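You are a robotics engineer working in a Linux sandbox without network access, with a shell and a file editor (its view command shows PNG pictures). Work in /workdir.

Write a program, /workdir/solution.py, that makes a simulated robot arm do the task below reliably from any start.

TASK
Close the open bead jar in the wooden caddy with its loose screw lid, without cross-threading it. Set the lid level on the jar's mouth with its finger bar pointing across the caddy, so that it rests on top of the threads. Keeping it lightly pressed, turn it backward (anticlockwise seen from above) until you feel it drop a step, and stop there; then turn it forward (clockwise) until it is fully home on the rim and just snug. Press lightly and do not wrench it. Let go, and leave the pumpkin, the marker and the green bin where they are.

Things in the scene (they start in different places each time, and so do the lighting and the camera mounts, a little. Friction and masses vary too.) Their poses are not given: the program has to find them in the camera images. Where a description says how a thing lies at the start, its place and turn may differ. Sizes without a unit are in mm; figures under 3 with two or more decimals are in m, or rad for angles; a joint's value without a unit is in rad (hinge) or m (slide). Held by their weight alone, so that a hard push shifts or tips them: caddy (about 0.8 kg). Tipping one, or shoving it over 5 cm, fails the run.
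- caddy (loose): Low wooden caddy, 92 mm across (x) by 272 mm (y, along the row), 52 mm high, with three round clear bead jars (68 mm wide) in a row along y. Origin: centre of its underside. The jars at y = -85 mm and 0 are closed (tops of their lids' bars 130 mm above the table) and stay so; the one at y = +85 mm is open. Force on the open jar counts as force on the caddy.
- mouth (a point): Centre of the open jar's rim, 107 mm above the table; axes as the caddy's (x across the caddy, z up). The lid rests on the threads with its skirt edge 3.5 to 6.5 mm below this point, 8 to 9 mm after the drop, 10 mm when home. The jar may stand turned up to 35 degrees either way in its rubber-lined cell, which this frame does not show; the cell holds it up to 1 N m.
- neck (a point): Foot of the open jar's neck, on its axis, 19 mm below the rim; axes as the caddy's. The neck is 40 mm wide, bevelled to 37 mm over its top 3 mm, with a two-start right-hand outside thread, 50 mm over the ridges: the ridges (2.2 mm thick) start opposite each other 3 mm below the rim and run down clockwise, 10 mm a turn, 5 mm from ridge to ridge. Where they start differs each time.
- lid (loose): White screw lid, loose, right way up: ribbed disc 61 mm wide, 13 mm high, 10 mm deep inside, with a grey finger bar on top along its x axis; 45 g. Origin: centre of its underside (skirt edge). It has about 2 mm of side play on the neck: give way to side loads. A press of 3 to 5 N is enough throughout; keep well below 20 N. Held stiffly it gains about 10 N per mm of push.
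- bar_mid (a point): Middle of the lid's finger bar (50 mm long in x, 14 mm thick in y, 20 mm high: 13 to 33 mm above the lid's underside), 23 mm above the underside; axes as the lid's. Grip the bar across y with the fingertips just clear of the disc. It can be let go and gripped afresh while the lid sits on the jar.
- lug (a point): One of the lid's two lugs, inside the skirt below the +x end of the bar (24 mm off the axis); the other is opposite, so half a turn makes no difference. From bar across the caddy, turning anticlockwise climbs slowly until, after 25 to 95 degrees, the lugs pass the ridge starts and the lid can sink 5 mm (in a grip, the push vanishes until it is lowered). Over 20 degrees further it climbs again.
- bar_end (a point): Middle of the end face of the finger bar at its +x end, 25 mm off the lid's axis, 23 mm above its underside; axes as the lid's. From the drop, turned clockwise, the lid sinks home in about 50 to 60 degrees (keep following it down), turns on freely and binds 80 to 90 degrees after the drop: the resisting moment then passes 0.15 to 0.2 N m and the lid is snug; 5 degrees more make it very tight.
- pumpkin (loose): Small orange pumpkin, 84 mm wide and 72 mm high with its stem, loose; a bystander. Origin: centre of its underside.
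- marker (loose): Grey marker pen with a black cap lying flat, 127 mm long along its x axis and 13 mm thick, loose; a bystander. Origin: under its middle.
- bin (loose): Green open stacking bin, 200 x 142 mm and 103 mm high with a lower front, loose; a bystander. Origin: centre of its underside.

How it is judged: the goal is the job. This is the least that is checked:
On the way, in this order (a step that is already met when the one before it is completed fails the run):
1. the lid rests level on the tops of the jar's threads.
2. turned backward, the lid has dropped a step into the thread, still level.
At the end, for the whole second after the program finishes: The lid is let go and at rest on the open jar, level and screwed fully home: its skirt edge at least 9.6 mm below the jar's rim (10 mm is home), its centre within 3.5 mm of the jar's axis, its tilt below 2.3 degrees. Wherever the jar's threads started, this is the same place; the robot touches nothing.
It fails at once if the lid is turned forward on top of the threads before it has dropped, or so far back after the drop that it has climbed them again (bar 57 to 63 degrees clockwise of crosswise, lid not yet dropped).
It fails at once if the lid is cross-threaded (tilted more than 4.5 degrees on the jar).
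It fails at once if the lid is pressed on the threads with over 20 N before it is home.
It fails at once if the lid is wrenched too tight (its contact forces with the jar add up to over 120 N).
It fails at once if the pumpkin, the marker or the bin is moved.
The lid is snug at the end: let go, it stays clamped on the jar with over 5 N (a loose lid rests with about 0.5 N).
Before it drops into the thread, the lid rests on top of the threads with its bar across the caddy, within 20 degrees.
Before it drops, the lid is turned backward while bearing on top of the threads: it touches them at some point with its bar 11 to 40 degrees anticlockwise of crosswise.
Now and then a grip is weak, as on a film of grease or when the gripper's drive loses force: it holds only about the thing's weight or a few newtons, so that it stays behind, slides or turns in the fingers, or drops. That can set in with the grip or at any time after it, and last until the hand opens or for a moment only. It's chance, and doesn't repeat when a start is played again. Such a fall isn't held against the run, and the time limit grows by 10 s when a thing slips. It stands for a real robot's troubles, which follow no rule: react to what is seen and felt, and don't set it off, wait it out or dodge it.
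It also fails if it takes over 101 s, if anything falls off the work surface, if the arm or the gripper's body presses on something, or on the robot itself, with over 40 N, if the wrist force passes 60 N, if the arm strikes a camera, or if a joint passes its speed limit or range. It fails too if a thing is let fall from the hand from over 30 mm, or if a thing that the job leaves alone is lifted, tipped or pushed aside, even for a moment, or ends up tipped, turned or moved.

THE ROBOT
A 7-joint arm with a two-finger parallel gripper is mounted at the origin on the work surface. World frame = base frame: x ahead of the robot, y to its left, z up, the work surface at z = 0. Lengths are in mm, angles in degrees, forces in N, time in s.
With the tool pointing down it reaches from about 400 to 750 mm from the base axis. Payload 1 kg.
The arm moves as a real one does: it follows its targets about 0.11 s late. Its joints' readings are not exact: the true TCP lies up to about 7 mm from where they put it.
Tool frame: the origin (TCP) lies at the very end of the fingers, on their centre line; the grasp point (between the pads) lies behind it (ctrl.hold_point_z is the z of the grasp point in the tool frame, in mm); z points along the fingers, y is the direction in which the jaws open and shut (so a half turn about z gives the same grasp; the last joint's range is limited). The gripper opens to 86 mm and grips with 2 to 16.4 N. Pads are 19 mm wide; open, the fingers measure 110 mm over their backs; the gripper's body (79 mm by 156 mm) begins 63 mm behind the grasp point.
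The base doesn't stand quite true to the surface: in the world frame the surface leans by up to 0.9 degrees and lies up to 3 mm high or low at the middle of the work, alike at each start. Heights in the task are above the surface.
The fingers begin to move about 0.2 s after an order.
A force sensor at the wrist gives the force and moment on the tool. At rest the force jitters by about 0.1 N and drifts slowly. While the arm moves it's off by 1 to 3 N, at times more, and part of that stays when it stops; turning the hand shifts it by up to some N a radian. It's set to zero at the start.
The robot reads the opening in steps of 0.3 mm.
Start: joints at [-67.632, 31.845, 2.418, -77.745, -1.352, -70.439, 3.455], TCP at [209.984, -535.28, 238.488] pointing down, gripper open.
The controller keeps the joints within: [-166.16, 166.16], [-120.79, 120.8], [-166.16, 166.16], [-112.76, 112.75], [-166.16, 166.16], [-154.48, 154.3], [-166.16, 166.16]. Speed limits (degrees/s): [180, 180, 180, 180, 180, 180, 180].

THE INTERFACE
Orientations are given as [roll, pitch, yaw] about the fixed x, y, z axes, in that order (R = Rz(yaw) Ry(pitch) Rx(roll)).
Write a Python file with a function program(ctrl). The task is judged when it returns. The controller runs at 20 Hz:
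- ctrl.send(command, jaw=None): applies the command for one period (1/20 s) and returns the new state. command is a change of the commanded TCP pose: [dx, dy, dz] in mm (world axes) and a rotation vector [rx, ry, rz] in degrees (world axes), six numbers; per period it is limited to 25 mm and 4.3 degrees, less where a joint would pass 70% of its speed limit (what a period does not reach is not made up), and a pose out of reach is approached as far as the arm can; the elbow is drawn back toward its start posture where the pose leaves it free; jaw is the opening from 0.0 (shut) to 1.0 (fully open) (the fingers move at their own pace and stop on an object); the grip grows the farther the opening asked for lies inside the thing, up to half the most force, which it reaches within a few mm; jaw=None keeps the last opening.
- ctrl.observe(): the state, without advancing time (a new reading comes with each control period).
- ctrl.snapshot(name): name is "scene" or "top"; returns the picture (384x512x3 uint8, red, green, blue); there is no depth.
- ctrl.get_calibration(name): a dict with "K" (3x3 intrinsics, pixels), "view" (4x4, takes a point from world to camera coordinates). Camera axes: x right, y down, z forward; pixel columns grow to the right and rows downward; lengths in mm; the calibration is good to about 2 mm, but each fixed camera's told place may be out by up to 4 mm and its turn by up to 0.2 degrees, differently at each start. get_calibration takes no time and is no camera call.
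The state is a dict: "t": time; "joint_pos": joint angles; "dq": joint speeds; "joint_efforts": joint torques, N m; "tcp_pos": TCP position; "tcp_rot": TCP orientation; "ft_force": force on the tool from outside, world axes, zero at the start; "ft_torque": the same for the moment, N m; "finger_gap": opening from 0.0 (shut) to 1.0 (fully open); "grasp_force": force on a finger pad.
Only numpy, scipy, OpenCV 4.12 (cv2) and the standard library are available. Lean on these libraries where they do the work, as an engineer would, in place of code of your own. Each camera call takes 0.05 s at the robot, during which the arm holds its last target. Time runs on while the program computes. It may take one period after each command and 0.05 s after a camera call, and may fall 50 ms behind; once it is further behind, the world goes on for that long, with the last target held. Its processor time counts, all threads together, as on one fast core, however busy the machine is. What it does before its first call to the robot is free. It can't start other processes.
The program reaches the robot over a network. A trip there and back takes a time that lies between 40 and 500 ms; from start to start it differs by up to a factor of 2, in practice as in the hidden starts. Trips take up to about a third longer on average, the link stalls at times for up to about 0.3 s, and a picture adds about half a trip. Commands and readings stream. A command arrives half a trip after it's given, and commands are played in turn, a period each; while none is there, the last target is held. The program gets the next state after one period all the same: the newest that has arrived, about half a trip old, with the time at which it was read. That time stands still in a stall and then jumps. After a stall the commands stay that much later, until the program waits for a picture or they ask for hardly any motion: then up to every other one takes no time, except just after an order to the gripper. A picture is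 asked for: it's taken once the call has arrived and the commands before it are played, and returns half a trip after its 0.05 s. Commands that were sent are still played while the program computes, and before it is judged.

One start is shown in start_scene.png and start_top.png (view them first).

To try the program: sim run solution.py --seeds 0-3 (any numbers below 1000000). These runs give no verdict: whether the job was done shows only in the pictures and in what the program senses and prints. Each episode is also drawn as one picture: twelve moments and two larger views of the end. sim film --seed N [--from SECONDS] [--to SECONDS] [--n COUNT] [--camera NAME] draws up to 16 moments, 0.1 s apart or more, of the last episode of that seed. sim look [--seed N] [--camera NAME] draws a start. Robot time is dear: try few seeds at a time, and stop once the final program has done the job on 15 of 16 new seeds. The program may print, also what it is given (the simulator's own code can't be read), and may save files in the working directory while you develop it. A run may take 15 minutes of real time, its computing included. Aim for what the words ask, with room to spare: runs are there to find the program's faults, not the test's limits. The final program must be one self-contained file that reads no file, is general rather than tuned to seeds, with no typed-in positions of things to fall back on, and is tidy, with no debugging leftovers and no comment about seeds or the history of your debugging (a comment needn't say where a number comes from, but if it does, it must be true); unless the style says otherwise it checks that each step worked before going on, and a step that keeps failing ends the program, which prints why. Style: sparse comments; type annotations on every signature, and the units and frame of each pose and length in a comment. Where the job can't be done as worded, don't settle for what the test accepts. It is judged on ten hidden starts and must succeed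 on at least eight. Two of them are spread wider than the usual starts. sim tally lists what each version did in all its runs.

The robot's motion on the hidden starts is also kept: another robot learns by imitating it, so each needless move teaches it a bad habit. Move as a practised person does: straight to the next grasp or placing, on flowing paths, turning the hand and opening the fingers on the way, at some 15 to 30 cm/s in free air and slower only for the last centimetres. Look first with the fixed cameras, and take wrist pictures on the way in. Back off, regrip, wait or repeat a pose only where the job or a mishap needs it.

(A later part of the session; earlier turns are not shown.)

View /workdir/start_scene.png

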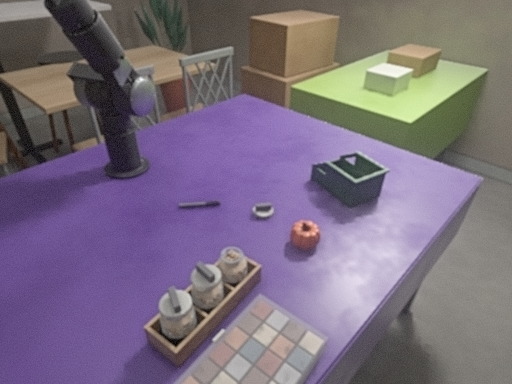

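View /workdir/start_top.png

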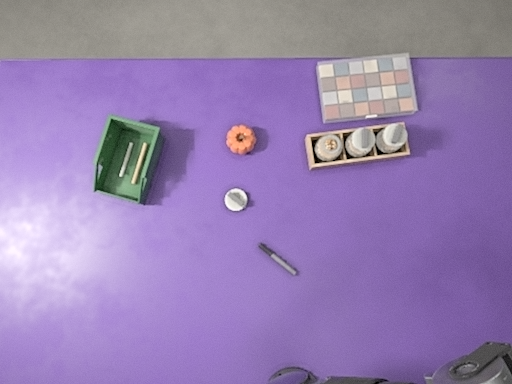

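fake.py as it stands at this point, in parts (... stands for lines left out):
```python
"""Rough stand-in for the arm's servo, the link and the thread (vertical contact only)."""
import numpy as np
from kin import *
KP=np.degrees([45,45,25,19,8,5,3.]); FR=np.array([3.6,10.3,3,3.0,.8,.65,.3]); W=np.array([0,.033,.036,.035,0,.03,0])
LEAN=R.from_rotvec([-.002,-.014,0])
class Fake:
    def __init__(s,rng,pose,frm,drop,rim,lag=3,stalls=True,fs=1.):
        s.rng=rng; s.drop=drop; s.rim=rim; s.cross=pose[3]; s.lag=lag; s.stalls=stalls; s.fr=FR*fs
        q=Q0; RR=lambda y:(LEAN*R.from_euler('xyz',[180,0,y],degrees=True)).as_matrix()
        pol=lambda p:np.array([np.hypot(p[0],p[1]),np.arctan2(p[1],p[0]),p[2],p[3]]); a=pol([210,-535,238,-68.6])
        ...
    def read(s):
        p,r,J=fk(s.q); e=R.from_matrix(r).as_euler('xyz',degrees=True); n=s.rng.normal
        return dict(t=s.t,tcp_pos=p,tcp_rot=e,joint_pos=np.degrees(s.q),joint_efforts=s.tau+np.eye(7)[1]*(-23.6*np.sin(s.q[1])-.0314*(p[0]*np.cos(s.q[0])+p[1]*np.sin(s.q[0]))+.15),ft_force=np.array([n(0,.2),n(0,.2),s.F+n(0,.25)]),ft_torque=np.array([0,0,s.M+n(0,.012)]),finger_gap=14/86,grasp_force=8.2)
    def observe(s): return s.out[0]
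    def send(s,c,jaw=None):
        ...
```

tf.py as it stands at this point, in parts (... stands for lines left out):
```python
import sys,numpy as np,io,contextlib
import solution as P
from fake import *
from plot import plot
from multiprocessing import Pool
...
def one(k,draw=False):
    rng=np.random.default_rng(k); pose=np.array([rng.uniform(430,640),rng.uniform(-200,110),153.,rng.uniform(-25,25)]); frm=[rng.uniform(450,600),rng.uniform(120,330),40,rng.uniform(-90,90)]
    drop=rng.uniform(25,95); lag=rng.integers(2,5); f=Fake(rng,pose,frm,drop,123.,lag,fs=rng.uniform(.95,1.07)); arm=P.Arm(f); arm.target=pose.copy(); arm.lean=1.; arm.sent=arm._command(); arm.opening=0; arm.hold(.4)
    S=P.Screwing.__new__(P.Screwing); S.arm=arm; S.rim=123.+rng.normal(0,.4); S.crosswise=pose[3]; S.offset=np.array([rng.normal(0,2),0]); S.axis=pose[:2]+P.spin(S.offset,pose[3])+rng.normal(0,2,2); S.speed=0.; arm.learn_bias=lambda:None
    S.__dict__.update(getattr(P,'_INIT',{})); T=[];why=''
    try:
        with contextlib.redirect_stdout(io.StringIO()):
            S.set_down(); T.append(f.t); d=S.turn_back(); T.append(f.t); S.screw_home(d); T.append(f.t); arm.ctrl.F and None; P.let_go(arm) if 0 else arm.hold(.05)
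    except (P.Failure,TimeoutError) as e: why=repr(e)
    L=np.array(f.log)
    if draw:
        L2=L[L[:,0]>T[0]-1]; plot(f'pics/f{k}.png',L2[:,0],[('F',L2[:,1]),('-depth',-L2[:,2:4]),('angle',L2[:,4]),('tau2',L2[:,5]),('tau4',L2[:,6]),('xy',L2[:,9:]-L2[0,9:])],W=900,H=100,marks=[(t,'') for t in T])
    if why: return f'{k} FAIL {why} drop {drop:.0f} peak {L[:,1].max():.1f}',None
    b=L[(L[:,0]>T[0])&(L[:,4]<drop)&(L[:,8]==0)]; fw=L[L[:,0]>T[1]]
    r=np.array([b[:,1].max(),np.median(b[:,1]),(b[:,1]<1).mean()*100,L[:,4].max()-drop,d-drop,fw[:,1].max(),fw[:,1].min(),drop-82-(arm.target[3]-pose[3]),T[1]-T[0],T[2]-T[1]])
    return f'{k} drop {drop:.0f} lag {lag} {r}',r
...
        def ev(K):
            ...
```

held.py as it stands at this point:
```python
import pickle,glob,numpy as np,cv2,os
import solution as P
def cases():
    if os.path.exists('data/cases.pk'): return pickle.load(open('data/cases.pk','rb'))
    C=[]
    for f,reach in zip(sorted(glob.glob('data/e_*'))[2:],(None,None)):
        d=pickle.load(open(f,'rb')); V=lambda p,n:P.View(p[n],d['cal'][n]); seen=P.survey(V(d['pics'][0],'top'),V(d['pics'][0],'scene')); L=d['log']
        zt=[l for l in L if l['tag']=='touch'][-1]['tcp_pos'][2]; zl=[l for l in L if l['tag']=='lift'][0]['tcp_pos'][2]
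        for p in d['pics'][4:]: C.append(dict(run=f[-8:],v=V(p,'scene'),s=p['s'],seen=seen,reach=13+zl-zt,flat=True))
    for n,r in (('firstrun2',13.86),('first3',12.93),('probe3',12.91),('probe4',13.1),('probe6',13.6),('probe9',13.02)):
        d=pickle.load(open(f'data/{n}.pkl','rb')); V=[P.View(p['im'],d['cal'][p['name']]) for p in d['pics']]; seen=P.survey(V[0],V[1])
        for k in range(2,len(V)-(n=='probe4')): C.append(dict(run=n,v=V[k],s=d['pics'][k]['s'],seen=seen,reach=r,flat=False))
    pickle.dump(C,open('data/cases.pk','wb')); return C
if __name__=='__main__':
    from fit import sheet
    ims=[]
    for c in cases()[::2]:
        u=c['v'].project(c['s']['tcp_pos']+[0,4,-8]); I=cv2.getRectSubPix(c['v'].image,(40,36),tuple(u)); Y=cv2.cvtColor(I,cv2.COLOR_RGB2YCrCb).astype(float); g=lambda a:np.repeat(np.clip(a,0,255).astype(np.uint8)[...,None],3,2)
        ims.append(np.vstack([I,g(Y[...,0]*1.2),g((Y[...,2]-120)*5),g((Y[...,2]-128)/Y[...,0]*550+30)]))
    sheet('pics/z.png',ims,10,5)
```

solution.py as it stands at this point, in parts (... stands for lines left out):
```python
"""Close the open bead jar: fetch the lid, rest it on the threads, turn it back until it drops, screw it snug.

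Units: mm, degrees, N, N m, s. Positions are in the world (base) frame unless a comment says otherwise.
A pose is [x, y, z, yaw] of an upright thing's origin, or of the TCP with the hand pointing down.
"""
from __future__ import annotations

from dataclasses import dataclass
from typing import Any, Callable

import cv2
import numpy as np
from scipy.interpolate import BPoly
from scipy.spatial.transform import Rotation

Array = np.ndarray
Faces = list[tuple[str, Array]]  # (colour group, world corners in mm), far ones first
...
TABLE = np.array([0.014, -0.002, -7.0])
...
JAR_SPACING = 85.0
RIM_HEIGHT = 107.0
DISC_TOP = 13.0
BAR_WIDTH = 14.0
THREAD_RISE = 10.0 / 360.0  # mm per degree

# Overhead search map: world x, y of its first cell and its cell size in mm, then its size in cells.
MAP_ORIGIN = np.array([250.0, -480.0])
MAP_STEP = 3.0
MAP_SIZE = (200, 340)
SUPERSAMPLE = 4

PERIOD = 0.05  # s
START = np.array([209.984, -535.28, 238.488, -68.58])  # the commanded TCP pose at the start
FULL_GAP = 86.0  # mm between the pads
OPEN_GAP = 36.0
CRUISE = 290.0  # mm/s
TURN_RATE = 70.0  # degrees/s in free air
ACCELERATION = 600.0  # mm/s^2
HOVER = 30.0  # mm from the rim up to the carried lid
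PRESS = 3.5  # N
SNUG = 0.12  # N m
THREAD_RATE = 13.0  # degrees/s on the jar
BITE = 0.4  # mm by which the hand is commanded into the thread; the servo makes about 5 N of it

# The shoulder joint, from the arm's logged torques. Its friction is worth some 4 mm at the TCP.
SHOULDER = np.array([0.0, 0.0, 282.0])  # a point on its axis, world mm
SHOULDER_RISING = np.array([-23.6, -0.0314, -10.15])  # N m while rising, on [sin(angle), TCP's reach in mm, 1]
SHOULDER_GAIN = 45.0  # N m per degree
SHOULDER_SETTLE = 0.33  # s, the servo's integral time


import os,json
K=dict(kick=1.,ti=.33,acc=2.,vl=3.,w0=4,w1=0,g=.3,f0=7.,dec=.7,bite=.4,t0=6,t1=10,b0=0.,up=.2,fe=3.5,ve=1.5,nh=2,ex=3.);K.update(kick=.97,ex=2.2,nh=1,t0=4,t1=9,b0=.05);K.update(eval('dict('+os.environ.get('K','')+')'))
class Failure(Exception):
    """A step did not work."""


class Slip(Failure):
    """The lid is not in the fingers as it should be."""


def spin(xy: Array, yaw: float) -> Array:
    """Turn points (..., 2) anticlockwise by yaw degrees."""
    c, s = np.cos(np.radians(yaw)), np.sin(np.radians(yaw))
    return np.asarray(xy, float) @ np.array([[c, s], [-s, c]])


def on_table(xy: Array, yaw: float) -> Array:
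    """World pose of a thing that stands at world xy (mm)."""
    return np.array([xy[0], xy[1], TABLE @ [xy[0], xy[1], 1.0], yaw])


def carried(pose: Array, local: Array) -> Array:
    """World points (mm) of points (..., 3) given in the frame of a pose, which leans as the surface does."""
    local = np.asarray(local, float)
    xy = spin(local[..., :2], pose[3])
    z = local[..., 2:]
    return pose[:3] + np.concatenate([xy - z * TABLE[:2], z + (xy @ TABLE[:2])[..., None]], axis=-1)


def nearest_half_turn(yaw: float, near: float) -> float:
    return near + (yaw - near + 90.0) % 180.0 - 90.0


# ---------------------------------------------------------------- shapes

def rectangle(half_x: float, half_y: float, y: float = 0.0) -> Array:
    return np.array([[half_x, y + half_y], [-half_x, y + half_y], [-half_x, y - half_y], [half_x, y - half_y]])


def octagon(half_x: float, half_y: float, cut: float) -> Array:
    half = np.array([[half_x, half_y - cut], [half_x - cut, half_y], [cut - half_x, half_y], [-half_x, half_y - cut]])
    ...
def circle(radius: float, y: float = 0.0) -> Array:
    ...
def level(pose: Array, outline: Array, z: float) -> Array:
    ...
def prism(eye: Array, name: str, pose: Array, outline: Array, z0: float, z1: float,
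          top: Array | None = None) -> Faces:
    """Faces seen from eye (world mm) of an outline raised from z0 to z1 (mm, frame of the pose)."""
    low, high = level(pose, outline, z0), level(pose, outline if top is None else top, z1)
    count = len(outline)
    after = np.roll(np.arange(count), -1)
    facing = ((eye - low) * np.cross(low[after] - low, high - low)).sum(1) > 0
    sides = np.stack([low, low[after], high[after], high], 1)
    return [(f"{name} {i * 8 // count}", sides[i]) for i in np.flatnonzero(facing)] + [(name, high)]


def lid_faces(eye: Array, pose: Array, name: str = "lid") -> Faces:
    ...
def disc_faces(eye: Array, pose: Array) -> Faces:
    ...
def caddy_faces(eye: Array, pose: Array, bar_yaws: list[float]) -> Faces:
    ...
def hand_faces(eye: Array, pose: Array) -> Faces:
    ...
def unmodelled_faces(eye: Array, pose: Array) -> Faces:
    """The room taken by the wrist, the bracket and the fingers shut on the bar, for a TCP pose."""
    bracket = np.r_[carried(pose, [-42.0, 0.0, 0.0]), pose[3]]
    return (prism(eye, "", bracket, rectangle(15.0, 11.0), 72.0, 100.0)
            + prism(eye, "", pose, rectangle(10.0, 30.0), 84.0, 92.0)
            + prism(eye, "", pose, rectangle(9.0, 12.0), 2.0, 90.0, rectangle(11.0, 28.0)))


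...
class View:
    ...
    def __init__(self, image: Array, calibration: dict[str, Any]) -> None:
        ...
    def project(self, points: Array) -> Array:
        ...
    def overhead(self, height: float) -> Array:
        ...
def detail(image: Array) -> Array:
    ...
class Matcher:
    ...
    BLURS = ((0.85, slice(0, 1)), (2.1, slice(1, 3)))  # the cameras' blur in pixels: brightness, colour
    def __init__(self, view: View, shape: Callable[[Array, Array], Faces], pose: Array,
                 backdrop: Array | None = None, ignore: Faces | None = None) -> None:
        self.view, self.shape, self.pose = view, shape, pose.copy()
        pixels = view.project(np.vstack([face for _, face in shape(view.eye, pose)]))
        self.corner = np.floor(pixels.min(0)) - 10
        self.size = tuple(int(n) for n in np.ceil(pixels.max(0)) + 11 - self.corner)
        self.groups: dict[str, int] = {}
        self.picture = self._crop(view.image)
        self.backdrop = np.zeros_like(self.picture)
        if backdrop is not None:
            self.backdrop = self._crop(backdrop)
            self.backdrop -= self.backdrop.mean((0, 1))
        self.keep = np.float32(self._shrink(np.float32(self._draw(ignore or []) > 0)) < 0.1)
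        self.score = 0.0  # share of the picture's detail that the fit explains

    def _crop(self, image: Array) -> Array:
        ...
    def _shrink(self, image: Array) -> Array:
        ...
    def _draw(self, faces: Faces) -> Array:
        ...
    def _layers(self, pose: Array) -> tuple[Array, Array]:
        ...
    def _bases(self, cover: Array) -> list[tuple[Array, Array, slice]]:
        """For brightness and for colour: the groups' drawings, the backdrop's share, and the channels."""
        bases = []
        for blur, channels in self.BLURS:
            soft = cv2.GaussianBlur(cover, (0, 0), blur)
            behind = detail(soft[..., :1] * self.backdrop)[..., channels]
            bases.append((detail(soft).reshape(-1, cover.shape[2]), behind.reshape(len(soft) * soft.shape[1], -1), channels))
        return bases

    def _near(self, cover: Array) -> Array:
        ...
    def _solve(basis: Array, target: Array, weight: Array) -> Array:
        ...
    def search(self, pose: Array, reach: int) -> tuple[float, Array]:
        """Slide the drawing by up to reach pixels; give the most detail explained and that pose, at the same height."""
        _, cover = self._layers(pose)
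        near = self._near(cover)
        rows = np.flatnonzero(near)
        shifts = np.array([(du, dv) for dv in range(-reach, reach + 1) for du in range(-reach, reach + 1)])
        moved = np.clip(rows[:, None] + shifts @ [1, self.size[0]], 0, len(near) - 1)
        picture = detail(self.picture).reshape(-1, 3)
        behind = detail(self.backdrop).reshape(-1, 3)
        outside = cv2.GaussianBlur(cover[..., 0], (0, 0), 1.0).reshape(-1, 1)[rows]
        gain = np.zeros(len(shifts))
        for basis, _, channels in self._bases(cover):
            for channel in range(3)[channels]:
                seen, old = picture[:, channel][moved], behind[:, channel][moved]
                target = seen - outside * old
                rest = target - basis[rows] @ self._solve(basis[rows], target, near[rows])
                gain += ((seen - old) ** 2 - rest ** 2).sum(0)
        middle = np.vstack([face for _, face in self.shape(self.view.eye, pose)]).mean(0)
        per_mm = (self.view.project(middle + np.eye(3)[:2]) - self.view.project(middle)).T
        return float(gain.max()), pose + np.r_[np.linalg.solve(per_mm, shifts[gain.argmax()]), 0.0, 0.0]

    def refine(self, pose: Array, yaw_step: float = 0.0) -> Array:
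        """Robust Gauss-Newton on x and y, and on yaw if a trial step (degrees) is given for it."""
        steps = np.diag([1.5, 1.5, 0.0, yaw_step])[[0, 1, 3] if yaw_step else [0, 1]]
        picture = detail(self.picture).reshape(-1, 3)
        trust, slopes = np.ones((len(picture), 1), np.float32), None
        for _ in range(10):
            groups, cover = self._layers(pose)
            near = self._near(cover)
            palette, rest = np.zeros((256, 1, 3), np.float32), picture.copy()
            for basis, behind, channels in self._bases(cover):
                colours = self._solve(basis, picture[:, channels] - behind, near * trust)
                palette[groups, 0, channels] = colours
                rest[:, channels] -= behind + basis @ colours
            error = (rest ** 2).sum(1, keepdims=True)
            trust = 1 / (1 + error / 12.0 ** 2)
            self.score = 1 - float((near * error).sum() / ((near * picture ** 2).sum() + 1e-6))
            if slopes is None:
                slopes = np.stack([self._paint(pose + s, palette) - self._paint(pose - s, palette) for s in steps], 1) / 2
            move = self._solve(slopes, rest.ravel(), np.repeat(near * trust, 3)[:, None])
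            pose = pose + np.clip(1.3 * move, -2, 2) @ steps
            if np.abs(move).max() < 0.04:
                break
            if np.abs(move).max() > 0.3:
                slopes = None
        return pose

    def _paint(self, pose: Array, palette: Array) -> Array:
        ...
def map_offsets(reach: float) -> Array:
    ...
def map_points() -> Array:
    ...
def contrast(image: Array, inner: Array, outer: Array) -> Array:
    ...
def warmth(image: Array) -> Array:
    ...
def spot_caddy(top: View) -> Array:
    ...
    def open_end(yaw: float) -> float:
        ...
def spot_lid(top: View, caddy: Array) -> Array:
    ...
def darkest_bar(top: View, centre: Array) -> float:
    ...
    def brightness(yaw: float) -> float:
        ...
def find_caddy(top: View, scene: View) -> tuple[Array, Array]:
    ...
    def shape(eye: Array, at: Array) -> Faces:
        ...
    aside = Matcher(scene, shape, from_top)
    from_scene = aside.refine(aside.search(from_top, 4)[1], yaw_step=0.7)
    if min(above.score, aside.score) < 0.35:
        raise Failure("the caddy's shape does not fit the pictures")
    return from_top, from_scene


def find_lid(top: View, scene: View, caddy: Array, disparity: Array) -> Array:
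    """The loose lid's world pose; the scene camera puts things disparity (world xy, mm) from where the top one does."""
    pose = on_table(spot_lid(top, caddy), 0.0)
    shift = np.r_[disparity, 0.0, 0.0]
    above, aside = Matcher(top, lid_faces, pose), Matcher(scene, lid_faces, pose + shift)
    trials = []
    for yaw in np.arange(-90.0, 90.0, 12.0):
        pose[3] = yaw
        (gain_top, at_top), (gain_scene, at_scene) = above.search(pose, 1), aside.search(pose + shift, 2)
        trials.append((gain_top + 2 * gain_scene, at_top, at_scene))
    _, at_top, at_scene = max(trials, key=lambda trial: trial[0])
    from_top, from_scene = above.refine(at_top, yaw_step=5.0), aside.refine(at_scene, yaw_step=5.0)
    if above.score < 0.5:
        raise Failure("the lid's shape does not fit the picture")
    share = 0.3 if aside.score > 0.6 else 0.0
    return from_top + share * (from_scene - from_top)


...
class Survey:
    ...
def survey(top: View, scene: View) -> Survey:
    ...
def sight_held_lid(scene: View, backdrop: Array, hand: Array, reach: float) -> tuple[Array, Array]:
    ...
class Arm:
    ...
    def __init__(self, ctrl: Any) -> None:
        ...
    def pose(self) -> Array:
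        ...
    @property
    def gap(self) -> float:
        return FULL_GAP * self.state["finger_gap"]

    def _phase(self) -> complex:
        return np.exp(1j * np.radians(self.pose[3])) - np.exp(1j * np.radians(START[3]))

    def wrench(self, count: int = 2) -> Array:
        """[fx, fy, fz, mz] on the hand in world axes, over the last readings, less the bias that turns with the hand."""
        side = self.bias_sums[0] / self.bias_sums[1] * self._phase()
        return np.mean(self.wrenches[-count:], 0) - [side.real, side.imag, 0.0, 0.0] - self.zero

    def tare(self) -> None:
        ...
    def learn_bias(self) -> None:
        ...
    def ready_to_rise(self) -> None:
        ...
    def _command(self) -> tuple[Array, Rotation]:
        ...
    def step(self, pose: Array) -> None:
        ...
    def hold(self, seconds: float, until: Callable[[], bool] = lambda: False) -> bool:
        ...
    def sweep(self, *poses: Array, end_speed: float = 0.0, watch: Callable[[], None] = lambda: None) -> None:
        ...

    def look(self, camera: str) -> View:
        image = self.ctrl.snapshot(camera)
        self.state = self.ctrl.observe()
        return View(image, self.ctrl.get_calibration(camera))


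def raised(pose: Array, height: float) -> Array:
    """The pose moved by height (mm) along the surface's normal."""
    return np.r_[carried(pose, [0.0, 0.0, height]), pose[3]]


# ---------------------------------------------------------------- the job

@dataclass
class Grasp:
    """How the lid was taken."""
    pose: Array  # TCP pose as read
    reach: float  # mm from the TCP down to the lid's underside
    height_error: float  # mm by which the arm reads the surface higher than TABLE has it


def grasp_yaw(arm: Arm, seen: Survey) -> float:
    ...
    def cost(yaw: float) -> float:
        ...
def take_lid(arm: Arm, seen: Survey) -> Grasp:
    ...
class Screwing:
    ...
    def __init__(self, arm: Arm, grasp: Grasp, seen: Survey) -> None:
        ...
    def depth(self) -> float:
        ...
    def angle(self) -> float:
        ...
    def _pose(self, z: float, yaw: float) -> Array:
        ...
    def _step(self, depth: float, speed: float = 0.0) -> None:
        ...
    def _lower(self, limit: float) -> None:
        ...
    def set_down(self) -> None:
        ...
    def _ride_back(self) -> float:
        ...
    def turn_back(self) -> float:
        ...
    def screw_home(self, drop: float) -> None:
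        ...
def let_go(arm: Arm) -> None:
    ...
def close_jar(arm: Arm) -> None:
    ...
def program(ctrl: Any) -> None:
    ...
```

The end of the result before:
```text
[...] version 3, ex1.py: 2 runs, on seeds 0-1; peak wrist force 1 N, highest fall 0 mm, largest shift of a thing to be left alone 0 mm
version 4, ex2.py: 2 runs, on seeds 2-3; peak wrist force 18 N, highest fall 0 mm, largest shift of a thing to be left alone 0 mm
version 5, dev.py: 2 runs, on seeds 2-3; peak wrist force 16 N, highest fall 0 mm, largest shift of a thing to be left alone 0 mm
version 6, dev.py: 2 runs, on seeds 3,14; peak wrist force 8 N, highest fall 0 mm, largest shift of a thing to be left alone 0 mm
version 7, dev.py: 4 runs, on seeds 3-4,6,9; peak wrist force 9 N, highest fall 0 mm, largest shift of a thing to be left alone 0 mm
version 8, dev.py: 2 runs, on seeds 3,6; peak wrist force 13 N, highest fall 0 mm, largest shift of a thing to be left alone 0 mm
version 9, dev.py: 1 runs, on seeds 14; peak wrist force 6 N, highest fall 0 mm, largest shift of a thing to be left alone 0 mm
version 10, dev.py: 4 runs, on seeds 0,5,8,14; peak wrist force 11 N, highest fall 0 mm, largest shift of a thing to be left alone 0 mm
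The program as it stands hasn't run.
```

```bash
cd /workdir; cp solution.py old1.py; python3 - <<'E'
s=open('solution.py').read()

a=s.index("PERIOD = 0.05"); b=s.index("def spin(")
s=s[:a]+'''PERIOD = 0.05  # s
START = np.array([209.984, -535.28, 238.488, -68.58])  # the commanded TCP pose at the start
FULL_GAP = 86.0  # mm between the pads
OPEN_GAP = 36.0  # mm
CRUISE = 290.0  # mm/s
TURN_RATE = 70.0  # degrees/s in free air
ACCELERATION = 600.0  # mm/s^2
HOVER = 34.0  # mm from the rim up to the carried lid
THREAD_RATE = 13.0  # degrees/s on the jar
BACK_LIMIT = 110.0  # degrees anticlockwise of crosswise
BEARING = 1.2  # N, the push that tells of contact
SNUG = 0.13  # N m on top of the running friction

# The arm, measured on its own logs. It truly stands this far anticlockwise (degrees) and outward (mm) of its reading.
READING_ERROR = (0.7, -2.0)
SHOULDER = np.array([0.0, 0.0, 282.2])  # a point on the shoulder's axis, world mm
UPPER_ARM = np.array([0.0, 94.3, 453.1])  # from there to the elbow's axis, mm in the upper arm's frame
JOINT_FRICTION = np.array([10.7, 3.1])  # N m: shoulder, elbow
JOINT_GAIN = np.array([45.0, 19.0])  # N m per degree
JOINT_SETTLE = 0.33  # s, the servos' integral time


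class Failure(Exception):
    """A step did not work."""


class Lost(Failure):
    """The lid is not in the fingers."""


class Askew(Failure):
    """The lid is still in the fingers, but has to be gripped afresh."""


'''+s[b:]
s=s.replace('''def nearest_half_turn(yaw: float, near: float) -> float:
    return near + (yaw - near + 90.0) % 180.0 - 90.0
''','''def raised(pose: Array, height: float) -> Array:
    """The world pose moved by height (mm) along the surface's normal."""
    return np.r_[carried(pose, [0.0, 0.0, height]), pose[3]]


def as_read(pose: Array) -> Array:
    """What the arm reads (world mm) with its TCP truly at this world pose, heights aside."""
    xy = spin(pose[:2], -READING_ERROR[0])
    return np.r_[xy * (1 - READING_ERROR[1] / np.linalg.norm(xy)), pose[2:]]
''')
s=s.replace('''def rectangle(half_x''','''# Outlines are anticlockwise x, y corners in mm, in the frame of the thing they belong to; eye is a camera in world mm.

def rectangle(half_x''',1).replace("shapes\n\n# Outlines","shapes\n# Outlines")
s=s.replace('''"""The room taken by the wrist, the bracket and the fingers shut on the bar, for a TCP pose."""''','''"""The room taken by the hand's bracket and by the fingers shut on the bar, for a TCP pose."""''')
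s=s.replace("self.view, self.shape, self.pose = view, shape, pose.copy()","self.view, self.shape = view, shape")
s=s.replace('''[..., channels]
            bases.append((detail(soft).reshape(-1, cover.shape[2]), behind.reshape(len(soft) * soft.shape[1], -1), channels))''','''.reshape(-1, 3)[:, channels]
            bases.append((detail(soft).reshape(-1, cover.shape[2]), behind, channels))''')
s=s.replace('''                slopes = np.stack([self._paint(pose + s, palette) - self._paint(pose - s, palette) for s in steps], 1) / 2''','''                slopes = np.stack([self._paint(pose + s, palette) - self._paint(pose - s, palette) for s in steps], 1)
                slopes /= 2''')
s=s.replace('''"""Slide the drawing by up to reach pixels; give the most detail explained and that pose, at the same height."""''','''"""Slide the drawing by up to reach pixels; give the most detail explained, and that world pose."""''')

a=s.index("def find_lid(")
s=s[:a]+'''def find_lid(top: View, scene: View, caddy: Array, disparity: Array) -> tuple[Array, Array]:
    """The loose lid's world pose as each camera has it; they are expected to differ by disparity (world xy, mm)."""
    pose = on_table(spot_lid(top, caddy), 0.0)
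    shift = np.r_[disparity, 0.0, 0.0]
    above, aside = Matcher(top, lid_faces, pose), Matcher(scene, lid_faces, pose + shift)
    trials = []
    for yaw in np.arange(-90.0, 90.0, 12.0):
        pose[3] = yaw
        (gain_top, at_top), (gain_scene, at_scene) = above.search(pose, 1), aside.search(pose + shift, 2)
        trials.append((gain_top + 2 * gain_scene, at_top, at_scene))
    _, at_top, at_scene = max(trials, key=lambda trial: trial[0])
    from_top, from_scene = above.refine(at_top, yaw_step=5.0), aside.refine(at_scene, yaw_step=5.0)
    if above.score < 0.5:
        raise Failure("the lid's shape does not fit the picture")
    return from_top, from_scene if aside.score > 0.6 else from_top + shift


@dataclass
class Survey:
    """What the fixed cameras show with the arm out of the way."""
    lid: Array  # world pose, from both cameras
    lid_in_scene: Array  # world pose as the scene camera has it
    mouth: Array  # world pose from both cameras, its yaw within a quarter turn of ahead
    mouth_in_scene: Array  # world pose as the scene camera has it
    bin_cells: Array  # world xy (mm) of what looks green from above
    backdrop: Array  # the scene picture without the loose lid


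def survey(top: View, scene: View) -> Survey:
    caddies = find_caddy(top, scene)
    lids = find_lid(top, scene, caddies[0], (caddies[1] - caddies[0])[:2])
    mouths = [np.r_[carried(pose, [0.0, JAR_SPACING, RIM_HEIGHT]), pose[3]] for pose in caddies]
    lid, mouth = (0.7 * from_top + 0.3 * from_scene for from_top, from_scene in (lids, mouths))
    mouth[3] = (mouth[3] + 90.0) % 180.0 - 90.0
    image = top.overhead(90.0)
    green = image[..., 1] > 1.15 * image[..., [0, 2]].max(2) + 5
    hole = np.zeros(scene.image.shape[:2], np.uint8)
    for pose, radius, heights, value in ((lids[1], 40.0, (-15.0, 25.0), 1), (mouths[1], 25.0, (-20.0, 0.0), 0)):
        pixels = scene.project(np.vstack([level(pose, circle(radius), z) for z in heights]))
        cv2.fillConvexPoly(hole, cv2.convexHull(np.int32(np.round(pixels))), value)
    backdrop = cv2.inpaint(np.ascontiguousarray(scene.image), hole, 3, cv2.INPAINT_TELEA)
    return Survey(lid, lids[1], mouth, mouths[1], map_points()[green], backdrop)


def sight_held_lid(scene: View, backdrop: Array, hand: Array, reach: float) -> tuple[Array, Array]:
    """The lid's world pose as the scene camera has it, and its offset from the TCP (mm, along and across the bar).

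    hand is roughly the TCP's world pose, with its true height; the lid's underside is reach mm below it.
    """
    eye = scene.eye
    hand = Matcher(scene, hand_faces, hand, backdrop).search(hand, 4)[1]
    for _ in range(2):
        glints = prism(eye, "", hand, rectangle(26.0, 82.0), 155.0, 200.0)
        hand = Matcher(scene, hand_faces, hand, backdrop, unmodelled_faces(eye, hand) + glints).refine(hand)
    fingers = unmodelled_faces(eye, hand)
    centred = np.r_[carried(hand, [0.0, 2.2, -reach]), hand[3]]  # where a centred lid shows, found by probing
    disc = Matcher(scene, disc_faces, centred, backdrop, fingers)
    along_bar = [np.r_[carried(centred, [x, 0.0, 0.0]), hand[3]] for x in np.arange(-10.0, 11.0, 2.0)]
    lid = max(along_bar, key=lambda pose: disc.search(pose, 0)[0])
    for _ in range(2):
        bar = prism(eye, "", lid, rectangle(24.0, 6.0), 14.0, 32.0) + [("", level(lid, circle(20.0), DISC_TOP))]
        disc = Matcher(scene, disc_faces, lid, backdrop, fingers + bar)
        lid = disc.refine(lid)
    if disc.score < 0.4:
        raise Askew("the lid does not show where the hand should hold it")
    return lid, spin((lid - centred)[:2], -hand[3])


# ---------------------------------------------------------------- motion

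class Arm:
    """The robot with its hand square to the work surface. Its poses are world poses as the arm reads them."""

    def __init__(self, ctrl: Any) -> None:
        self.ctrl = ctrl
        self.state = ctrl.observe()
        self.target = START.copy()  # commanded TCP pose
        self.opening = FULL_GAP  # commanded, mm
        self.lean = 0.0  # how much of the surface's lean the hand has taken on, 0 to 1
        self.nudge = np.zeros(6)  # fading shift (mm) and rotation vector (degrees) on top of the target, world axes
        self.nudge_age = 0  # periods
        self.sent = self._command()
        self.wrenches: list[Array] = []  # raw [fx, fy, fz, mz], world axes
        self.zero = np.zeros(4)
        self.bias_sums = np.array([0.0, 1e-3], complex)
        self.stale = 0  # periods without a new reading
        self.feeble = 0  # periods with little force on the pads

    @property
    def pose(self) -> Array:
        yaw = self.target[3] + (self.state["tcp_rot"][2] - self.target[3] + 180.0) % 360.0 - 180.0
        return np.r_[self.state["tcp_pos"], yaw]

    @property
    def gap(self) -> float:
        """Between the pads, mm."""
        return FULL_GAP * self.state["finger_gap"]

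    @property
    def empty(self) -> bool:
        return self.gap < BAR_WIDTH - 3.0

    @property
    def weak(self) -> bool:
        """The shut fingers have lost their force, or the bar has prised them apart or left them."""
        return self.feeble > 4 or self.gap > BAR_WIDTH + 1.3 or self.empty

    def _phase(self) -> complex:
        return np.exp(1j * np.radians(self.pose[3])) - np.exp(1j * np.radians(START[3]))

    def wrench(self, count: int = 2) -> Array:
        """Mean [fx, fy, fz, mz] of the last readings (N, N m, world axes), less the bias that turns with the hand."""
        side = self.bias_sums[0] / self.bias_sums[1] * self._phase()
        return np.mean(self.wrenches[-count:], 0) - [side.real, side.imag, 0.0, 0.0] - self.zero

    def tare(self) -> None:
        self.zero = self.zero + self.wrench(8)

    def take_up_friction(self, rising: bool) -> None:
        """Nudge the shoulder and the elbow through their friction, which is worth some 4 mm at the TCP.

        Left to stick when they reverse, they let the other joints drive the hand into the jar or off it.
        Rising, and turning anticlockwise, run both joints one way; sinking, and turning clockwise, the other.
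        """
        angles = self.state["joint_pos"]
        upper_arm = Rotation.from_euler("ZY", angles[:2], degrees=True)
        forearm = Rotation.from_euler("ZYZ", angles[:3], degrees=True)
        axes = np.array([upper_arm.apply([0.0, 1.0, 0.0]), forearm.apply([0.0, -1.0, 0.0])])
        swings = np.cross(axes, self.pose[:3] - [SHOULDER, SHOULDER + upper_arm.apply(UPPER_ARM)])  # mm per radian
        levers = swings[:, 2] / 1000  # m
        weight = [29.0, 27.7] * levers - [23.0 * np.sin(np.radians(angles[1])) + 1.1, 0.0]  # N m
        friction = np.asarray(self.state["joint_efforts"])[[1, 3]] - weight + levers * self.wrench(1)[2]
        friction = np.clip(friction, -JOINT_FRICTION, JOINT_FRICTION)
        wanted = JOINT_FRICTION * (np.array([-K['k2'], -K['k4']]) if rising else K['kd'])
        turns = (wanted - friction) / JOINT_GAIN
        self.nudge, self.nudge_age = turns @ np.c_[np.radians(swings), axes], 0

    def _command(self) -> tuple[Array, Rotation]:
        tilt = self.lean * np.array([TABLE[1], -TABLE[0], 0.0]) + np.radians(self.nudge[3:])
        return (self.target[:3] + self.nudge[:3],
                Rotation.from_rotvec(tilt) * Rotation.from_euler("z", self.target[3], degrees=True))

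    def step(self, pose: Array) -> None:
        """Command a TCP pose for one period."""
        self.target, self.lean = np.array(pose, float), min(1.0, self.lean + 0.03)
        before, self.sent = self.sent, self._command()
        self.nudge_age += 1
        if self.nudge_age > 1:
            self.nudge *= np.exp(-PERIOD / JOINT_SETTLE)
        turn = (self.sent[1] * before[1].inv()).as_rotvec(degrees=True)
        last_time = self.state["t"]
        self.state = self.ctrl.send(np.r_[self.sent[0] - before[0], turn], self.opening / FULL_GAP)
        self.wrenches.append(np.r_[self.state["ft_force"], self.state["ft_torque"][2]])
        self.stale = self.stale + 1 if self.state["t"] == last_time else 0
        self.feeble = self.feeble + 1 if self.state["grasp_force"] < 6.0 else 0

    def hold(self, seconds: float, until: Callable[[], bool] = lambda: False) -> bool:
        for _ in range(round(seconds / PERIOD)):
            self.step(self.target)
            if until():
                return True
        return False

    def sweep(self, *poses: Array, end_speed: float = 0.0, watch: Callable[[], None] = lambda: None) -> None:
        """Flow through free air along a Bezier curve of TCP poses, laid out in polar form to keep clear of the base."""
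        x, y, z, yaw = np.array([self.target, *poses]).T
        curve = BPoly(np.c_[np.hypot(x, y), np.arctan2(y, x), z, yaw][:, None], [0.0, 1.0])
        radius, azimuth, z, yaw = curve(np.linspace(0.0, 1.0, 400)).T
        path = np.c_[radius * np.cos(azimuth), radius * np.sin(azimuth), z, yaw]
        pieces = np.diff(path, axis=0)
        lengths = np.maximum(np.linalg.norm(pieces[:, :3], axis=1), np.abs(pieces[:, 3]) * CRUISE / TURN_RATE)
        along = np.r_[0.0, np.cumsum(lengths)]
        done, speed = 0.0, 0.0
        while done < along[-1]:
            braking = np.sqrt(end_speed ** 2 + 1.2 * ACCELERATION * (along[-1] - done))
            speed = min(CRUISE, speed + ACCELERATION * PERIOD, braking)
            done += speed * PERIOD
            self.step(np.array([np.interp(done, along, column) for column in path.T]))
            phase = self._phase()
            self.bias_sums += [np.conj(phase) * complex(*self.wrenches[-1][:2]), abs(phase) ** 2]
            if self.wrench()[2] > 25.0:
                raise Failure("the hand ran into something")
            watch()

    def make_up_shortfall(self) -> None:
        """Near the edge of its reach the controller drops motion; go the rest of the way if it has."""
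        def arrived() -> bool:
            return np.linalg.norm((self.pose - self.target)[:2]) < 6.0

        for _ in range(3):
            if arrived() or self.hold(0.7, arrived):
                return
            goal, self.target = self.target, self.pose
            self.sent = self._command()
            self.sweep(goal)
        raise Failure("the place is out of the arm's reach")

    def feel_down(self, expected: float, touched: Callable[[], bool]) -> bool:
        """Sink until touched, slowly around the TCP height at which that is expected (world z, mm)."""
        while not touched():
            left = self.target[2] - expected
            if left < -10.0:
                return False
            speed = np.clip(6.0 * (left - 7.0), 6.0, 40.0)
            self.step(raised(self.target, -PERIOD * speed * (self.stale < 2)))
        return True

    def open(self) -> None:
        self.opening = OPEN_GAP
        if not self.hold(2.0, lambda: self.gap > BAR_WIDTH + 8.0):
            raise Failure("the fingers do not open")

    def look(self, camera: str) -> View:
        image = self.ctrl.snapshot(camera)
        self.state = self.ctrl.observe()
        return View(image, self.ctrl.get_calibration(camera))


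# ---------------------------------------------------------------- fetching the lid

@dataclass
class Grasp:
    pose: Array  # of the TCP as the fingers shut, world frame as read
    disc: float  # TCP z (mm, as read) at which the fingertips touched the lid's disc

    @property
    def clearance(self) -> float:
        """From the disc up to the fingertips, mm."""
        return self.pose[2] - self.disc


def grasp_yaw(arm: Arm, seen: Survey) -> float:
    """The hand's world yaw on the bar: least turning, unless that hangs its bracket over the bin."""
    def cost(yaw: float) -> float:
        bracket = seen.lid[:2] + spin([-45.0, 0.0], yaw)
        blocked = np.count_nonzero(np.linalg.norm(seen.bin_cells - bracket, axis=1) < 24.0) > 3
        return 0.3 * abs(yaw - arm.target[3]) + abs(yaw - seen.mouth[3]) + 1000.0 * blocked

    return min((yaw for yaw in seen.lid[3] + np.array([-180.0, 0.0, 180.0]) if -130.0 < yaw < 170.0), key=cost)


def approach(arm: Arm, seen: Survey) -> None:
    """Fly to just over the loose lid's bar, turning the hand and setting the fingers on the way."""
    disc = raised(as_read(np.r_[seen.lid[:3], grasp_yaw(arm, seen)]), DISC_TOP)
    far = np.linalg.norm((arm.target - disc)[:2]) > 40.0
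    above = raised(disc, 190.0 if far else max(40.0, arm.target[2] - disc[2]))
    arm.opening = OPEN_GAP
    arm.sweep(above, above, raised(disc, 32.0), end_speed=40.0)
    arm.make_up_shortfall()
    arm.tare()


def grip_bar(arm: Arm, expected: float) -> Grasp:
    """Feel for the disc, expected at this world z (mm), with the fingertips; grip the bar just clear of it."""
    def touched() -> bool:
        return arm.wrench()[2] > (1.5 if arm.state["grasp_force"] > 0.4 else 4.0)

    if not arm.feel_down(expected, touched):
        raise Lost("the fingertips did not find the lid's disc")
    disc = arm.pose[2]
    arm.take_up_friction(rising=True)
    arm.step(np.r_[arm.target[:2], disc + 1.0, arm.target[3]])
    if disc - expected > 10.0:
        raise Lost("the fingers met something above the lid's disc")
    arm.opening = 0.0
    arm.hold(2.0, lambda: arm.empty or (arm.gap < BAR_WIDTH + 1.0 and arm.state["grasp_force"] > 1.0))
    if abs(arm.gap - BAR_WIDTH) > 2.0:
        raise Lost(f"the fingers shut to {arm.gap:.1f} mm, not on the bar")
    grasp = Grasp(arm.pose, disc)
    arm.hold(0.15, lambda: arm.feeble == 0)
    return grasp


def check_held(arm: Arm) -> None:
    if arm.empty:
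        raise Lost("the lid has left the fingers")


def carry(arm: Arm, grasp: Grasp, seen: Survey, wary: bool) -> Screwing:
    """Take the lid to just over the jar and line it up in the scene camera; if wary, mind how it shows in the hand."""
    def watch() -> None:
        check_held(arm)
        if arm.feeble:
            raise Askew("the grip gave way, so the lid may have slid")

    reach = DISC_TOP + grasp.clearance
    height_error = grasp.disc - DISC_TOP - seen.lid[2]  # how much too high the arm reads, mm
    rim = seen.mouth[2] + height_error + reach
    hover = raised(as_read(np.r_[seen.mouth[:2], rim, seen.mouth[3]]), HOVER)
    above = raised(arm.target, hover[2] - arm.target[2] + 5.0)
    arm.sweep(above, above, hover, watch=watch)
    arm.hold(0.3)
    arm.make_up_shortfall()
    scene = arm.look("scene")
    hand = arm.pose
    if arm.empty:
        return Screwing(arm, raised(hand, rim - hand[2]), 0.0, rim - grasp.clearance)
    true_hand = hand + seen.mouth - as_read(seen.mouth) - [0.0, 0.0, height_error, 0.0]
    lid, (along, across) = sight_held_lid(scene, seen.backdrop, true_hand, reach)
    if wary and abs(across) > 4.5:
        raise Askew("the lid has slid in the fingers")
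    landing = raised(hand, rim - hand[2])
    landing[:2] += (seen.mouth_in_scene - raised(lid, rim - hand[2]))[:2]
    return Screwing(arm, np.r_[landing[:3], hover[3]], 0.9 * along, rim - grasp.clearance)


def put_back(arm: Arm, grasp: Grasp) -> None:
    """Stand the lid where it was taken from and open the fingers."""
    far = np.linalg.norm((arm.target - grasp.pose)[:2]) > 40.0
    height = 170.0 if far else max(22.0, arm.target[2] - grasp.pose[2])
    over = raised(grasp.pose, height)
    up = raised(arm.target, over[2] - arm.target[2])
    arm.sweep(up, up, over, over, raised(grasp.pose, 22.0), end_speed=30.0, watch=lambda: check_held(arm))
    arm.tare()
    arm.feel_down(grasp.pose[2] + 6.0, lambda: arm.wrench()[2] > 2.5 or arm.empty)
    check_held(arm)
    arm.take_up_friction(rising=True)
    arm.step(np.r_[arm.target[:2], arm.pose[2] + 1.0, arm.target[3]])
    arm.open()


def find_again(arm: Arm, seen: Survey) -> Survey:
    """Look for a lost lid where it lay; failing that, move out of the cameras' way and survey afresh."""
    arm.opening = OPEN_GAP
    if arm.target[2] < 90.0:
        arm.sweep(raised(arm.target, 90.0 - arm.target[2]))
    old = Matcher(arm.look("scene"), lid_faces, seen.lid_in_scene)
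    lid = old.refine(old.search(seen.lid_in_scene, 3)[1], yaw_step=5.0)
    if old.score > 0.65:
        return replace(seen, lid=seen.lid + lid - seen.lid_in_scene, lid_in_scene=lid)
    up = raised(arm.target, START[2] - arm.target[2])
    arm.sweep(up, up, np.r_[START[:3], arm.target[3] - 30.0])
    return survey(arm.look("top"), arm.look("scene"))


# ---------------------------------------------------------------- on the jar

class Screwing:
    """The gripped lid over and on the jar: turned about its own axis, giving way to side loads.

    Depths are of the skirt's edge below the rim (mm); angles are of the bar, anticlockwise of crosswise (degrees).
    """

    def __init__(self, arm: Arm, landing: Array, along: float, disc_at_rim: float) -> None:
        """landing is the TCP's pose with the lid centred at depth 0; the lid's axis lies along mm down the bar."""
        self.arm = arm
        self.rim, self.crosswise = landing[2:]
        self.disc_at_rim = disc_at_rim  # TCP z (mm, as read) with the fingertips on the disc at depth 0
        self.offset = np.array([along, 0.0])
        self.axis = landing[:2] + spin(self.offset, self.crosswise)  # world xy (mm, as read)
        self.speed = 0.0  # degrees/s
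        self.regrips = 0

    @property
    def depth(self) -> float:
        return self.rim - self.arm.pose[2]

    @property
    def angle(self) -> float:
        return self.arm.pose[3] - self.crosswise

    @property
    def commanded_angle(self) -> float:
        return self.arm.target[3] - self.crosswise

    @property
    def track(self) -> float:
        """The depth at which the ridge under the lid crosses angle 0."""
        return self.depth + THREAD_RISE * self.angle

    def _pose(self, depth: float, yaw: float) -> Array:
        return np.r_[self.axis - spin(self.offset, yaw), self.rim - depth, yaw]

    def _step(self, depth: float, speed: float = 0.0) -> None:
        """Command a depth and a turning speed (degrees/s) for one period."""
        side = self.arm.wrench(4)[:2]
        size = np.linalg.norm(side) + 1e-9
        self.axis += side / size * np.clip(0.8 * (size - 1.2), 0.0, 3.0) * PERIOD
        self.speed = self.speed + np.clip(speed - self.speed, -2.0, 2.0) if speed else 0.0
        self.arm.step(self._pose(depth, self.arm.target[3] + self.speed * PERIOD))

    def _sink(self, speed: float) -> None:
        """One period of lowering at speed mm/s, unless the link has stalled."""
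        self._step(self.rim - self.arm.target[2] + speed * PERIOD * (self.arm.stale < 2))

    def _lower(self) -> None:
        """Lower the lid until it bears."""
        while self.arm.wrench()[2] < BEARING:
            if self.arm.empty:
                self._regrip()
            if self.depth > 12.5:
                raise Askew("the lid met no thread")
            self._sink(3.0)

    def _settle(self) -> None:
        """After a stop, renew a weak grip and bring the lid to bear again."""
        if self.arm.weak:
            self._regrip()
        if self.arm.wrench()[2] < BEARING:
            self.arm.take_up_friction(rising=False)
            self._lower()

    def _regrip(self) -> None:
        """Let go of the lid on the jar and take it afresh, which also tells its true depth."""
        self.regrips += 1
        if self.regrips > 4:
            raise Failure("the grip keeps failing")
        print("The grip is weak: gripping the lid afresh on the jar.")
        self.speed = 0.0
        self.arm.take_up_friction(rising=True)
        self.arm.open()
        self.rim = self.disc_at_rim + grip_bar(self.arm, self.disc_at_rim - 2.0).clearance
        self.arm.hold(0.15)

    def set_down(self) -> None:
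        """Rest the lid on top of the threads, bar crosswise; if it perches higher, try a little along the bar."""
        arm, aim, perch = self.arm, self.axis.copy(), 0.0
        try:
            check_held(arm)
            near = self._pose(-5.0, self.crosswise)
            arm.sweep(raised(near, 10.0), near, end_speed=15.0, watch=lambda: check_held(arm))
            for _ in range(8):
                self._sink(8.0)
            arm.tare()
        except Lost:
            self._regrip()
        for shift in (2.5, -2.5, None):
            self._lower()
            if self.depth > 3.0 or (self.depth > 1.5 and abs(self.depth - perch) < 0.4):
                return
            perch = self.depth
            arm.take_up_friction(rising=True)
            arm.sweep(self._pose(perch - 4.0, self.crosswise))
            if shift is not None:
                self.axis = aim + spin([shift, 0.0], self.crosswise)
                arm.sweep(self._pose(perch - 4.0, self.crosswise))
                arm.hold(0.5)
        raise Askew("the lid does not go down onto the threads")

    def _ride_back(self, limit: float) -> float:
        """Turn anticlockwise, lightly pressed, until the lid sinks away; give the angle at which it last bore.

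        The rate is steady so that no joint reverses. A bite of a few tenths of a mm makes about 5 N.
        """
        arm = self.arm
        track, edge, bite = self.track, self.angle, K['b0']
        arm.take_up_friction(rising=True)
        for tick in count():
            force, below = arm.wrench()[2], self.track - track
            if force > 2.0:
                track, edge = track + 0.15 * below, self.angle
            vanished = force < BEARING and (below > 0.5 or (tick > 20 and arm.wrench(7)[2] > 3.0))
            if vanished or arm.weak or self.commanded_angle >= limit:
                break
            if tick > K['t0']:
                bite += PERIOD * np.interp(force, [1.5, 4.0, 6.5, 12.0], [K['bv'], 0.0, 0.0, -1.5])
                bite = np.clip(bite, 0.2 if force < 4.0 else -4.0, K['bm'])
            self._step(track - THREAD_RISE * self.commanded_angle + bite, THREAD_RATE)
        return edge

    def turn_back(self) -> float:
        """Turn anticlockwise until the lid has dropped a step; give the angle at which it did."""
        top = self.track
        for _ in range(8):
            edge = self._ride_back(BACK_LIMIT)
            for _ in range(12 if self.commanded_angle >= BACK_LIMIT else 0):
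                self._sink(0.0)
            self._settle()
            sunk = self.track - top
            if self.angle > 15.0 and (sunk > 4.0 or (sunk > 2.8 and self.depth > 7.3)):
                print(f"The lid dropped {sunk:.1f} mm after {edge:.0f} degrees.")
                return edge
            if self.commanded_angle >= BACK_LIMIT:
                break
        raise Askew("the lid did not drop into the thread")

    def _run_forward(self, drop: float) -> None:
        """Turn clockwise, following the lid down, until it binds; drop is the angle at which it fell in."""
        arm = self.arm
        depth, running = self.depth + 0.4, [arm.wrench(6)[3]]
        while drop - self.angle < 112.0:
            if arm.weak:
                self._settle()
                depth = self.depth + 0.4
            depth += PERIOD * np.interp(arm.wrench()[2], [-3.0, 1.0, 3.5, 6.0, 12.0], [2.0, 0.8, 0.0, 0.0, -1.5])
            depth -= THREAD_RISE * self.speed * PERIOD * (drop - self.commanded_angle < 54.0)
            self._step(depth, -THREAD_RATE)
            moment = arm.wrench()[3] - np.median(running[-50:])
            if moment < 0.05:
                running.append(arm.wrench()[3])
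            # On a slippery table the caddy turns before the full moment is reached, so ask for less once overdue.
            if moment > np.interp(drop - self.angle, [95.0, 105.0], [SNUG, 0.07]):
                return
        raise Failure("the lid does not bind")

    def screw_home(self, drop: float) -> None:
        """Screw the lid snug, backing off if it catches early; drop is the angle at which it fell in."""
        for _ in range(3):
            self._run_forward(drop)
            if drop - self.angle > 62.0 or self.depth > 9.5:
                print(f"The lid is snug {drop - self.angle:.0f} degrees on, {self.depth:.1f} mm below the rim.")
                return
            self.speed = 0.0
            self._ride_back(drop + 8.0)
            self._settle()
        raise Failure("the lid keeps binding before it is home")


def start_lid(arm: Arm) -> tuple[Screwing, float]:
    """Fetch the lid and start it in the thread; give it with the angle at which it dropped (degrees)."""
    seen = survey(arm.look("top"), arm.look("scene"))
    approach(arm, seen)
    for attempt in range(4):
        try:
            grasp = grip_bar(arm, seen.lid[2] + DISC_TOP)
            try:
                lid = carry(arm, grasp, seen, wary=attempt < 2)
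                lid.set_down()
                return lid, lid.turn_back()
            except Askew as why:
                print(f"Putting the lid back: {why}.")
                put_back(arm, grasp)
        except Lost as why:
            print(f"Looking for the lid: {why}.")
            seen = find_again(arm, seen)
            approach(arm, seen)
    raise Failure("the lid could not be started in the thread")


def let_go(arm: Arm) -> None:
    arm.take_up_friction(rising=True)
    arm.open()
    arm.sweep(raised(arm.target, 60.0))


def program(ctrl: Any) -> None:
    arm = Arm(ctrl)
    try:
        lid, drop = start_lid(arm)
        lid.screw_home(drop)
        let_go(arm)
    except Failure as why:
        print(f"Stopped: {why}.")
'''
s=s.replace("from dataclasses import dataclass\n","from dataclasses import dataclass, replace\nfrom itertools import count\n")
s=s.replace("    count = len(outline)\n    after = np.roll(np.arange(count), -1)","    after = np.roll(np.arange(len(outline)), -1)").replace("i * 8 // count","i * 8 // len(outline)")
s=s.replace("def wrench(self, count: int = 2)","def wrench(self, readings: int = 2)").replace("self.wrenches[-count:]","self.wrenches[-readings:]")
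s=s.replace("class Failure(","import os\nK=dict(k2=1.12,k4=.8,kd=.7,b0=.1,t0=5,bv=.8,bm=1.);K.update(eval('dict('+os.environ.get('K','')+')'))\nclass Failure(")
open('solution.py','w').write(s)

s=open('fake.py').read()
a=s.index("joint_efforts="); b=s.index(",ft_force")
s=s[:a]+"joint_efforts=s.tau+np.eye(7)[1]*(29*J[2,1]-23*np.sin(s.q[1])-1.1)+np.eye(7)[3]*27.7*J[2,3]"+s[b:]
s=s.replace("3.6,10.3,3,3.0","3.6,10.7,3,3.1")
open('fake.py','w').write(s)
s=open('tf.py').read()
a=s.index("    S=P.Screwing.__new__"); b=s.index("    try:")
s=s[:a]+"    z=123.+rng.normal(0,.4); S=P.Screwing(arm,np.r_[pose[:2]+rng.normal(0,2,2),z,pose[3]],rng.normal(0,2),z-1); T=[];why=''\n"+s[b:]
open('tf.py','w').write(s)
E
export OMP_NUM_THREADS=1 OPENBLAS_NUM_THREADS=1; for k in "" "k4=.3" "k4=1.1" "k2=1.0" "k2=1.25" "bv=.5" "kd=.3"; do echo "== $k"; K=$k python3 tf.py 48 | grep -v -e ^min -e ^back; done
cat > th3.py <<'E'
import pickle,numpy as np,time
import solution as P
np.set_printoptions(precision=1,suppress=True,linewidth=220)
for n,r in (('firstrun2',13.86),('first3',12.93),('run3',12.92),('probe3',12.91),('probe4',13.1),('probe6',13.6),('probe9',13.02),('probeb0',14.3),('probeb5',12.9),('probeb8',13.45),('probeb14',13.9)):
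    d=pickle.load(open(f'data/{n}.pkl','rb')); V=[P.View(p['im'],d['cal'][p['name']]) for p in d['pics']]; seen=P.survey(V[0],V[1])
    for k in ((2,3) if n[:5]=='probe' and n[5]!='b' else (2,)):
        st=d['pics'][k]['s']; hand=np.r_[st['tcp_pos'],st['tcp_rot'][2]]; t=time.time()
        l,o=P.sight_held_lid(V[k],seen.backdrop,hand+seen.mouth-P.as_read(seen.mouth)-[0,0,2.9,0],r); print(n,(l-hand)[:2],o,round(time.time()-t,2))
E
python3 th3.py
```

```text
== 
mean [7.2 6.2 5.7 6.8 0.4 5.9 3.6 9.1 7.4 7.7]
max  [17.8 11.2 15.4  9.2  0.7  8.8  4.2 12.2  9.9  8.1]
== k4=.3
mean [ 7.2  6.2 11.9  6.8  0.4  5.9  3.6  9.2  7.3  7.7]
max  [17.7 11.1 34.9  9.2  0.7  8.6  4.1 12.2  9.9  8.1]
== k4=1.1
mean [7.1 6.2 1.6 6.8 0.4 5.9 3.6 9.2 7.4 7.7]
max  [17.8 11.2  9.4  9.2  0.7  9.   4.2 12.3  9.9  8.1]
== k2=1.0
mean [7.3 6.2 1.  6.8 0.4 5.9 3.6 9.1 7.4 7.7]
max  [17.8 11.2 11.1  9.2  0.7  9.3  4.2 12.2 10.   8.1]
== k2=1.25
mean [ 7.   6.1 11.7  6.7  0.4  5.9  3.6  9.1  7.3  7.7]
max  [12.2  6.5 34.9  9.2  0.7  9.   4.1 12.1  9.9  8. ]
== bv=.5
mean [7.  6.  7.1 6.8 0.4 5.9 3.6 9.1 7.4 7.7]
max  [17.8 11.2 20.   9.2  0.7  8.9  4.2 12.3  9.9  8.1]
== kd=.3
mean [7.2 6.2 5.7 6.8 0.4 6.  3.6 9.1 7.4 7.7]
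max  [17.8 11.2 15.4  9.2  0.7  9.6  4.2 12.2 10.   8.1]
firstrun2 [-0.3  8. ] [-1.1  1.5] 0.1
first3 [2.6 4.9] [ 4.7 -1.1] 0.12
run3 [2.6 4.9] [ 4.5 -0.9] 0.12
probe3 [-2.9  7.6] [-0.2  1.6] 0.1
probe3 [0.3 7.1] [0.1 0.3] 0.1
probe4 [1.5 5.6] [8.1 0.6] 0.11
probe4 [2.  6.6] [8.6 0.6] 0.12
probe6 [7.1 6.7] [ 9.2 -0.9] 0.11
probe6 [5.1 6.1] [ 6.7 -0.6] 0.12
probe9 [ 5.3 12.3] [13. -1.] 0.14
probe9 [ 5.8 10.2] [10.1 -0.4] 0.11
probeb0 [-5.1  9.4] [ 0.6 -0.1] 0.12
probeb5 [-2.   5.3] [-0.5 -0.1] 0.11
probeb8 [8.6 3.3] [ 4.2 -3.2] 0.11
probeb14 [3.5 9.9] [7.2 0.2] 0.13
```

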